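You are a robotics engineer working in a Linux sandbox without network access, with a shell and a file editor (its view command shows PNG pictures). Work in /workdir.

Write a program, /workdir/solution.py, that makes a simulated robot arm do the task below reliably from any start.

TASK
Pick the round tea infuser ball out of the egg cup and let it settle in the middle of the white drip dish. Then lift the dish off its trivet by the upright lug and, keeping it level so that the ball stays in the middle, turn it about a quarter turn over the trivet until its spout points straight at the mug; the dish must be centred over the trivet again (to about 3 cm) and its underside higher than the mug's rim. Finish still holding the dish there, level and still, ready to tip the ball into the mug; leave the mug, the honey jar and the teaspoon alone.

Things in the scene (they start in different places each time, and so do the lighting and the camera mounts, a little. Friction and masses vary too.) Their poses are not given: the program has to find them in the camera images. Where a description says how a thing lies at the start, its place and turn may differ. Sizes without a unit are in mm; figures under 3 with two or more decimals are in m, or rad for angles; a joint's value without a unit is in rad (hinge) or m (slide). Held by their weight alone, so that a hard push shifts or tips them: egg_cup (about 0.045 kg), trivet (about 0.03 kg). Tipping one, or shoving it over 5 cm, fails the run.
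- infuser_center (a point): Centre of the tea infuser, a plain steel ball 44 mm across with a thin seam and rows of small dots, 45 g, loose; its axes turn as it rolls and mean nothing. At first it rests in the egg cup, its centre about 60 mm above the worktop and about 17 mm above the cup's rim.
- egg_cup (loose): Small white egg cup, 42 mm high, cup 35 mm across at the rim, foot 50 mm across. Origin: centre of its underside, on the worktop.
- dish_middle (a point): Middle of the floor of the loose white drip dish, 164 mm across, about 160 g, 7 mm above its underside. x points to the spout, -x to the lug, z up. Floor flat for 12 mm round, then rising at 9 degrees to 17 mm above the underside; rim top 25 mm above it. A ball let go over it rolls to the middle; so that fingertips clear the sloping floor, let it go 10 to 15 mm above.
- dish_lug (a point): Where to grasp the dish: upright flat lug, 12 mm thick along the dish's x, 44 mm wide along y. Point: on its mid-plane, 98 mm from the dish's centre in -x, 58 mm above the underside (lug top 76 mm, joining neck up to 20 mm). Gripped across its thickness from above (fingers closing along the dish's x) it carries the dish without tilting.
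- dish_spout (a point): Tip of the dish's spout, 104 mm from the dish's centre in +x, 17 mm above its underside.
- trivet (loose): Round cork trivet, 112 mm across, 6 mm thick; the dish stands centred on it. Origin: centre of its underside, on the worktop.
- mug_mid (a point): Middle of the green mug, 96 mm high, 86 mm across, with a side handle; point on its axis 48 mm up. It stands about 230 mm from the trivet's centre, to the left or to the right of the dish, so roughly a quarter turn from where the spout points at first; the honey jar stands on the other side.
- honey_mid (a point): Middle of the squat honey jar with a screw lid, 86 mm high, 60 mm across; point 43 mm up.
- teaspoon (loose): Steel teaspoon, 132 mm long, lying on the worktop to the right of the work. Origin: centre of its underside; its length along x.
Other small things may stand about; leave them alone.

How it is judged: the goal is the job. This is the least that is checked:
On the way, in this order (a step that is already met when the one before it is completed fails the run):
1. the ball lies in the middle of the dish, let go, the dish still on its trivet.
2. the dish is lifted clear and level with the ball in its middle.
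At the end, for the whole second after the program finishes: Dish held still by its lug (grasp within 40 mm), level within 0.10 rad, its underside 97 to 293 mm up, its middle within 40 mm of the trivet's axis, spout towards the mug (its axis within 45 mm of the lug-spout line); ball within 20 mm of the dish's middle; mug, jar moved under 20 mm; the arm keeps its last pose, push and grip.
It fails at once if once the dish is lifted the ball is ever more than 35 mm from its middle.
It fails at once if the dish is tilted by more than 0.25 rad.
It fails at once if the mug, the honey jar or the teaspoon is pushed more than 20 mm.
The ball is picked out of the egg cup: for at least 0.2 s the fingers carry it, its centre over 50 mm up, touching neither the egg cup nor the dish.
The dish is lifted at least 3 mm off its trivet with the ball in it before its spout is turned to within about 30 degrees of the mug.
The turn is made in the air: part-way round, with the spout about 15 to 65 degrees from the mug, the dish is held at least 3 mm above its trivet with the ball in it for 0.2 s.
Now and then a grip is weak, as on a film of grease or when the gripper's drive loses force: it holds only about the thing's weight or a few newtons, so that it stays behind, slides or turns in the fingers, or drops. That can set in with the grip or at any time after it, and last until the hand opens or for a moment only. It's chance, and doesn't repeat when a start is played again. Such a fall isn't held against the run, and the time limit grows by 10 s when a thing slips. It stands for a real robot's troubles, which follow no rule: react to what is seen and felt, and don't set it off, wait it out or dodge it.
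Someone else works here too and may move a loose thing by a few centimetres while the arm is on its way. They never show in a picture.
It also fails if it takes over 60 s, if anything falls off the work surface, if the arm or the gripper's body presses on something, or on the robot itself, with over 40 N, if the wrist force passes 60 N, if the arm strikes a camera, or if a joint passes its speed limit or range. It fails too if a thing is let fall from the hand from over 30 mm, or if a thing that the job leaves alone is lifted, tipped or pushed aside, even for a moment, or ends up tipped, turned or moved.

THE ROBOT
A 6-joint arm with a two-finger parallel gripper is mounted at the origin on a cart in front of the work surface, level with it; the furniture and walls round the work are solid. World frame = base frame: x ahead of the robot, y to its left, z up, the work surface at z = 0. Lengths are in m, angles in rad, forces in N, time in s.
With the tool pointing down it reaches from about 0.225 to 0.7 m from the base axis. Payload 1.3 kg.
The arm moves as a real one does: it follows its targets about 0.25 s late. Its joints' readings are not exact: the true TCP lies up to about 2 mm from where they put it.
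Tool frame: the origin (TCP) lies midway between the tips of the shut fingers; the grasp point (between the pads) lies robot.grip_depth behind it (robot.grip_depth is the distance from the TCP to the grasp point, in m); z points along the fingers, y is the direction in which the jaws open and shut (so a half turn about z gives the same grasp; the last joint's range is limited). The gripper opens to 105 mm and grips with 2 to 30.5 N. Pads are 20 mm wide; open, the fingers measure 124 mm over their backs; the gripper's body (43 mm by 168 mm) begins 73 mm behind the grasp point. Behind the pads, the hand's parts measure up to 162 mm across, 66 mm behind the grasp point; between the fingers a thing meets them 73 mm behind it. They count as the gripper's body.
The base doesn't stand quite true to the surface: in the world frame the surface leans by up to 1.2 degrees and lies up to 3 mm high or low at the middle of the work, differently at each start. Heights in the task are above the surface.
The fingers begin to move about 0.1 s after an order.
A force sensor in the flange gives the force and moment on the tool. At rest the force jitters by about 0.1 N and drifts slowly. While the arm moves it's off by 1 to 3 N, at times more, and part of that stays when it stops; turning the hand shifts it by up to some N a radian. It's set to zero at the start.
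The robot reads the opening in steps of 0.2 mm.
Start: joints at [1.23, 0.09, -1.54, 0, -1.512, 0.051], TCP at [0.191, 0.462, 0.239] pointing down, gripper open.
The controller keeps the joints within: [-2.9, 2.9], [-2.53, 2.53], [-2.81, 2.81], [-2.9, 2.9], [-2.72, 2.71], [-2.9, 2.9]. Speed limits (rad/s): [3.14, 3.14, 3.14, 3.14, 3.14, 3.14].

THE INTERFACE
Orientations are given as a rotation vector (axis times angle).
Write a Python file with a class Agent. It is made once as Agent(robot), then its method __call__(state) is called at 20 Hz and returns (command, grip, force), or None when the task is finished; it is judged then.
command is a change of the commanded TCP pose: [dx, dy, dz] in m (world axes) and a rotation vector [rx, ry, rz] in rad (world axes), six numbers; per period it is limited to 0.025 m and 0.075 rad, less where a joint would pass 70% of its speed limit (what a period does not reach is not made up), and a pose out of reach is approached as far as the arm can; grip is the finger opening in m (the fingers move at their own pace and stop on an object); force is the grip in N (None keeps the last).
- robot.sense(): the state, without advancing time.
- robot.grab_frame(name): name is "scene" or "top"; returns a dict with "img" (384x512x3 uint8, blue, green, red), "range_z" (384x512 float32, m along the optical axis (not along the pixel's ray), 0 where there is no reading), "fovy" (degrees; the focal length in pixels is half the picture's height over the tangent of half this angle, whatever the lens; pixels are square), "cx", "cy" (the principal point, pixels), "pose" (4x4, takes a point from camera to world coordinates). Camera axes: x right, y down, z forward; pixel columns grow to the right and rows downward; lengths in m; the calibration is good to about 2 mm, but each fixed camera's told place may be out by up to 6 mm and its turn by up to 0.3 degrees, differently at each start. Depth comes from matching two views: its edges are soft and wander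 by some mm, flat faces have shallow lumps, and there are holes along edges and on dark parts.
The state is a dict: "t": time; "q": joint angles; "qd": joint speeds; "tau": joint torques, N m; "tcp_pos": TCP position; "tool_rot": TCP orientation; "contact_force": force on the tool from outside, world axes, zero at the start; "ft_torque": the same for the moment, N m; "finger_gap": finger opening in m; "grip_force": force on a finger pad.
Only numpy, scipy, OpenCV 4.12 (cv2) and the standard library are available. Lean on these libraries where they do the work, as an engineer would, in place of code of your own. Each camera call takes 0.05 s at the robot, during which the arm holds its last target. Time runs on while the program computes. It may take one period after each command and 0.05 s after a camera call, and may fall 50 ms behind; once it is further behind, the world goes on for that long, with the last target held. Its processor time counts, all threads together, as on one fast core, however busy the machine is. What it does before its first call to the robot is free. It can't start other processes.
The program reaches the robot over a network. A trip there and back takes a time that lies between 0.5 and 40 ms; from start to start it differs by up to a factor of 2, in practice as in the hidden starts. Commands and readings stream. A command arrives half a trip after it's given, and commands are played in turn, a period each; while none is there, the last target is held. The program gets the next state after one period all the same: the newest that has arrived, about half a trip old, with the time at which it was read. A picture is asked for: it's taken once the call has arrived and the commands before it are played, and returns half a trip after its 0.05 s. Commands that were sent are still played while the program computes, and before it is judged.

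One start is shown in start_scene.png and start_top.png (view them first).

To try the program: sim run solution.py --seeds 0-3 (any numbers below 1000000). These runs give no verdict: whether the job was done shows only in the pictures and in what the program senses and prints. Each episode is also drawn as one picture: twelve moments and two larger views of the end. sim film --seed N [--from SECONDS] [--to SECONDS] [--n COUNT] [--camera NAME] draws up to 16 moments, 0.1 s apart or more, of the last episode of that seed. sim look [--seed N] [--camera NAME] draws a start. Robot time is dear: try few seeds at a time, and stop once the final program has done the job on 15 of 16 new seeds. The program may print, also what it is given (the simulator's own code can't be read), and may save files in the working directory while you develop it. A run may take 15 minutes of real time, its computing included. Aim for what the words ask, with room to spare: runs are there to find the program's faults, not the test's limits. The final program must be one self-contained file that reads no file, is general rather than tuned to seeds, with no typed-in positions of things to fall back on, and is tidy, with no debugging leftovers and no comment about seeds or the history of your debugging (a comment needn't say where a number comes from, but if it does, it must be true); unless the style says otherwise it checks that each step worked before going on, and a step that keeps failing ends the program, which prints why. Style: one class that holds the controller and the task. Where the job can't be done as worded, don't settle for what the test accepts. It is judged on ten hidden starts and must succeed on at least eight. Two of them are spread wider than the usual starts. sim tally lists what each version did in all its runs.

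View /workdir/start_scene.png

View /workdir/start_top.png

```bash
cd /workdir; ls -la; sim --help; sim run --help; sim look --help; sim film --help; nproc; python3 -V
```

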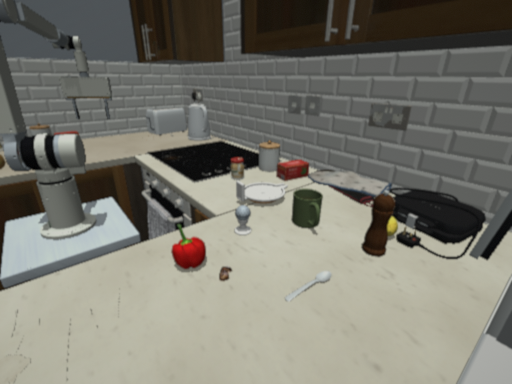

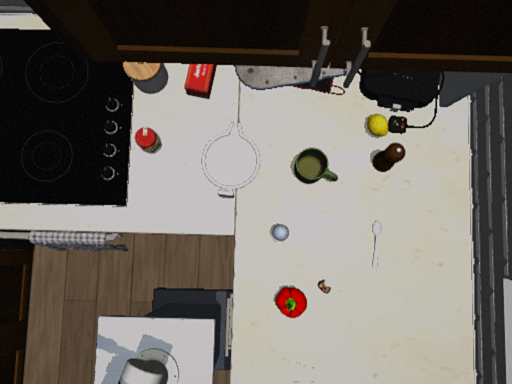

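```text
total 520
drwxr-xr-x  3 agent agent   4096 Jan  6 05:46 .
drwxr-xr-x 23 root  root    4096 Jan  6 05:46 ..
drwxr-xr-x  2 agent agent   4096 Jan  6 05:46 pics
-rw-r--r--  1 agent agent 216801 Jan  1  1970 start_scene.png
-rw-r--r--  1 agent agent 301147 Jan  1  1970 start_top.png
usage: sim [-h] {run,look,film,tally} ...

positional arguments:
  {run,look,film,tally}

options:
  -h, --help            show this help message and exit
usage: sim run [-h] [--seeds SEEDS] [--film] program

positional arguments:
  program

options:
  -h, --help     show this help message and exit
  --seeds SEEDS
  --film
usage: sim look [-h] [--seed SEED] [--camera CAMERA]

options:
  -h, --help       show this help message and exit
  --seed SEED
  --camera CAMERA
usage: sim film [-h] [--seed SEED] [--from START] [--to STOP] [--n N]
                [--camera CAMERA]

options:
  -h, --help       show this help message and exit
  --seed SEED
  --from START
  --to STOP
  --n N
  --camera CAMERA
4
Python 3.13.15
```

```bash
cd /workdir; mkdir -p data; cat > cap.py <<'E'
import numpy as np, pickle, os, time
class Agent:
    def __init__(s, robot):
        s.r=robot
    def __call__(s, st):
        d={'st':st,'gd':s.r.grip_depth}
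        for n in ('top','scene'):
            d[n]=[s.r.grab_frame(n) for _ in range(3)]
        k=len(os.listdir('data'))
        pickle.dump(d,open(f'data/f{k:02d}.pkl','wb'))
        if k==0: print(st, s.r.grip_depth, dir(s.r), {a:(b if a not in('img','range_z') else 0) for a,b in d['top'][0].items()},{a:(b if a not in('img','range_z') else 0) for a,b in d['scene'][0].items()})
        return None
E
time sim run cap.py --seeds 0-11; ls data pics; sim tally
```

```text
seed 0: ran (1.61 s)
  peaks (forces smoothed over 0.04 s; joint_speed as a share of its limit): {'wrist_N': 0.02, 'joint_speed': 0.0}
seed 1: ran (1.61 s)
  peaks (forces smoothed over 0.04 s; joint_speed as a share of its limit): {'wrist_N': 0.02, 'joint_speed': 0.0}
seed 2: ran (1.61 s)
  peaks (forces smoothed over 0.04 s; joint_speed as a share of its limit): {'wrist_N': 0.02, 'joint_speed': 0.0}
seed 3: ran (1.61 s)
  peaks (forces smoothed over 0.04 s; joint_speed as a share of its limit): {'wrist_N': 0.02, 'joint_speed': 0.0}
  printed:
    {'t': 0.0, 'q': array([ 1.22948834e+00,  9.09464723e-02, -1.54187701e+00,  1.08864609e-04,
           -1.51149105e+00,  5.04998482e-02]), 'qd': array([-0.00146347,  0.00142463,  0.00055703,  0.00149747, -0.00023418,
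           -0.00164398]), 'tau': array([ 1.67892821e-01, -1.19398338e+01,  8.21861082e+00, -3.08878403e-01,
           -1.46259227e-02, -1.77759702e-03]), 'tcp_pos': array([0.19066888, 0.46149499, 0.23720239]), 'tool_rot': array([ 2.61008621,  1.74567429, -0.00352959]), 'contact_force': array([0., 0., 0.]), 'ft_torque': array([-0.00838091,  0.00131268,  0.00638898]), 'grip_force': 0.0, 'finger_gap': 0.10507000000000001} 0.0115 ['MotionError', '__class__', '__delattr__', '__dict__', '__dir__', '__doc__', '__eq__', '__format__', '__ge__', '__getattribute__', '__getstate__', '__gt__', '__hash__', '__init__', '__init_subclass__', '__le__', '__lt__', '__module__', '__ne__', '__new__', '__reduce__', '__reduce_ex__', '__repr__', '__setattr__', '__sizeof__', '__str__', '__subclasshook__', '__weakref__', 'grab_frame', 'grip_depth', 'sense'] {'img': 0, 'range_z': 0, 'fovy': 42.2579389480359, 'cx': 262.71477395922034, 'cy': 194.831184716434, 'pose': array([[-0.01230401, -0.99097826,  0.13345674,  0.31127973],
           [-0.99987409,  0.01353088,  0.0082899 , -0.28394537],
           [-0.0100209 , -0.13333794, -0.99101997,  1.38538567],
           [ 0.        ,  0.        ,  0.        ,  1.        ]])} {'img': 0, 'range_z': 0, 'fovy': 71.77367655283176, 'cx': 255.61426823398924, 'cy': 190.94687517387715, 'pose': array([[ 0.78200971, -0.19827584,  0.59088705, -0.01313202],
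           [-0.62218254, -0.30422584,  0.72134286, -0.87617616],
           [ 0.03673825, -0.93173673, -0.36127133,  0.37984776],
           [ 0.        ,  0.        ,  0.        ,  1.        ]])}
seed 4: ran (1.61 s)
  peaks (forces smoothed over 0.04 s; joint_speed as a share of its limit): {'wrist_N': 0.03, 'joint_speed': 0.0}
seed 5: ran (1.61 s)
  peaks (forces smoothed over 0.04 s; joint_speed as a share of its limit): {'wrist_N': 0.02, 'joint_speed': 0.0}
seed 6: ran (1.61 s)
  peaks (forces smoothed over 0.04 s; joint_speed as a share of its limit): {'wrist_N': 0.02, 'joint_speed': 0.0}
seed 7: ran (1.61 s)
  peaks (forces smoothed over 0.04 s; joint_speed as a share of its limit): {'wrist_N': 0.02, 'joint_speed': 0.0}
seed 8: ran (1.61 s)
  peaks (forces smoothed over 0.04 s; joint_speed as a share of its limit): {'wrist_N': 0.02, 'joint_speed': 0.0}
seed 9: ran (1.61 s)
  peaks (forces smoothed over 0.04 s; joint_speed as a share of its limit): {'wrist_N': 0.02, 'joint_speed': 0.0}
seed 10: ran (1.61 s)
  peaks (forces smoothed over 0.04 s; joint_speed as a share of its limit): {'wrist_N': 0.02, 'joint_speed': 0.0}
seed 11: ran (1.61 s)
  peaks (forces smoothed over 0.04 s; joint_speed as a share of its limit): {'wrist_N': 0.02, 'joint_speed': 0.0}
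12 run
data:
f00.pkl
f01.pkl
f02.pkl
f03.pkl
f04.pkl
f05.pkl
f06.pkl
f07.pkl
f08.pkl
f09.pkl
f10.pkl
f11.pkl

pics:
version 1, cap.py: 12 runs, on seeds 0-11; peak wrist force 0 N, highest fall 0 mm, largest shift of a thing to be left alone 0 mm
The program as it stands hasn't run.

real	0m37.770s
user	0m0.033s
sys	0m0.008s
```

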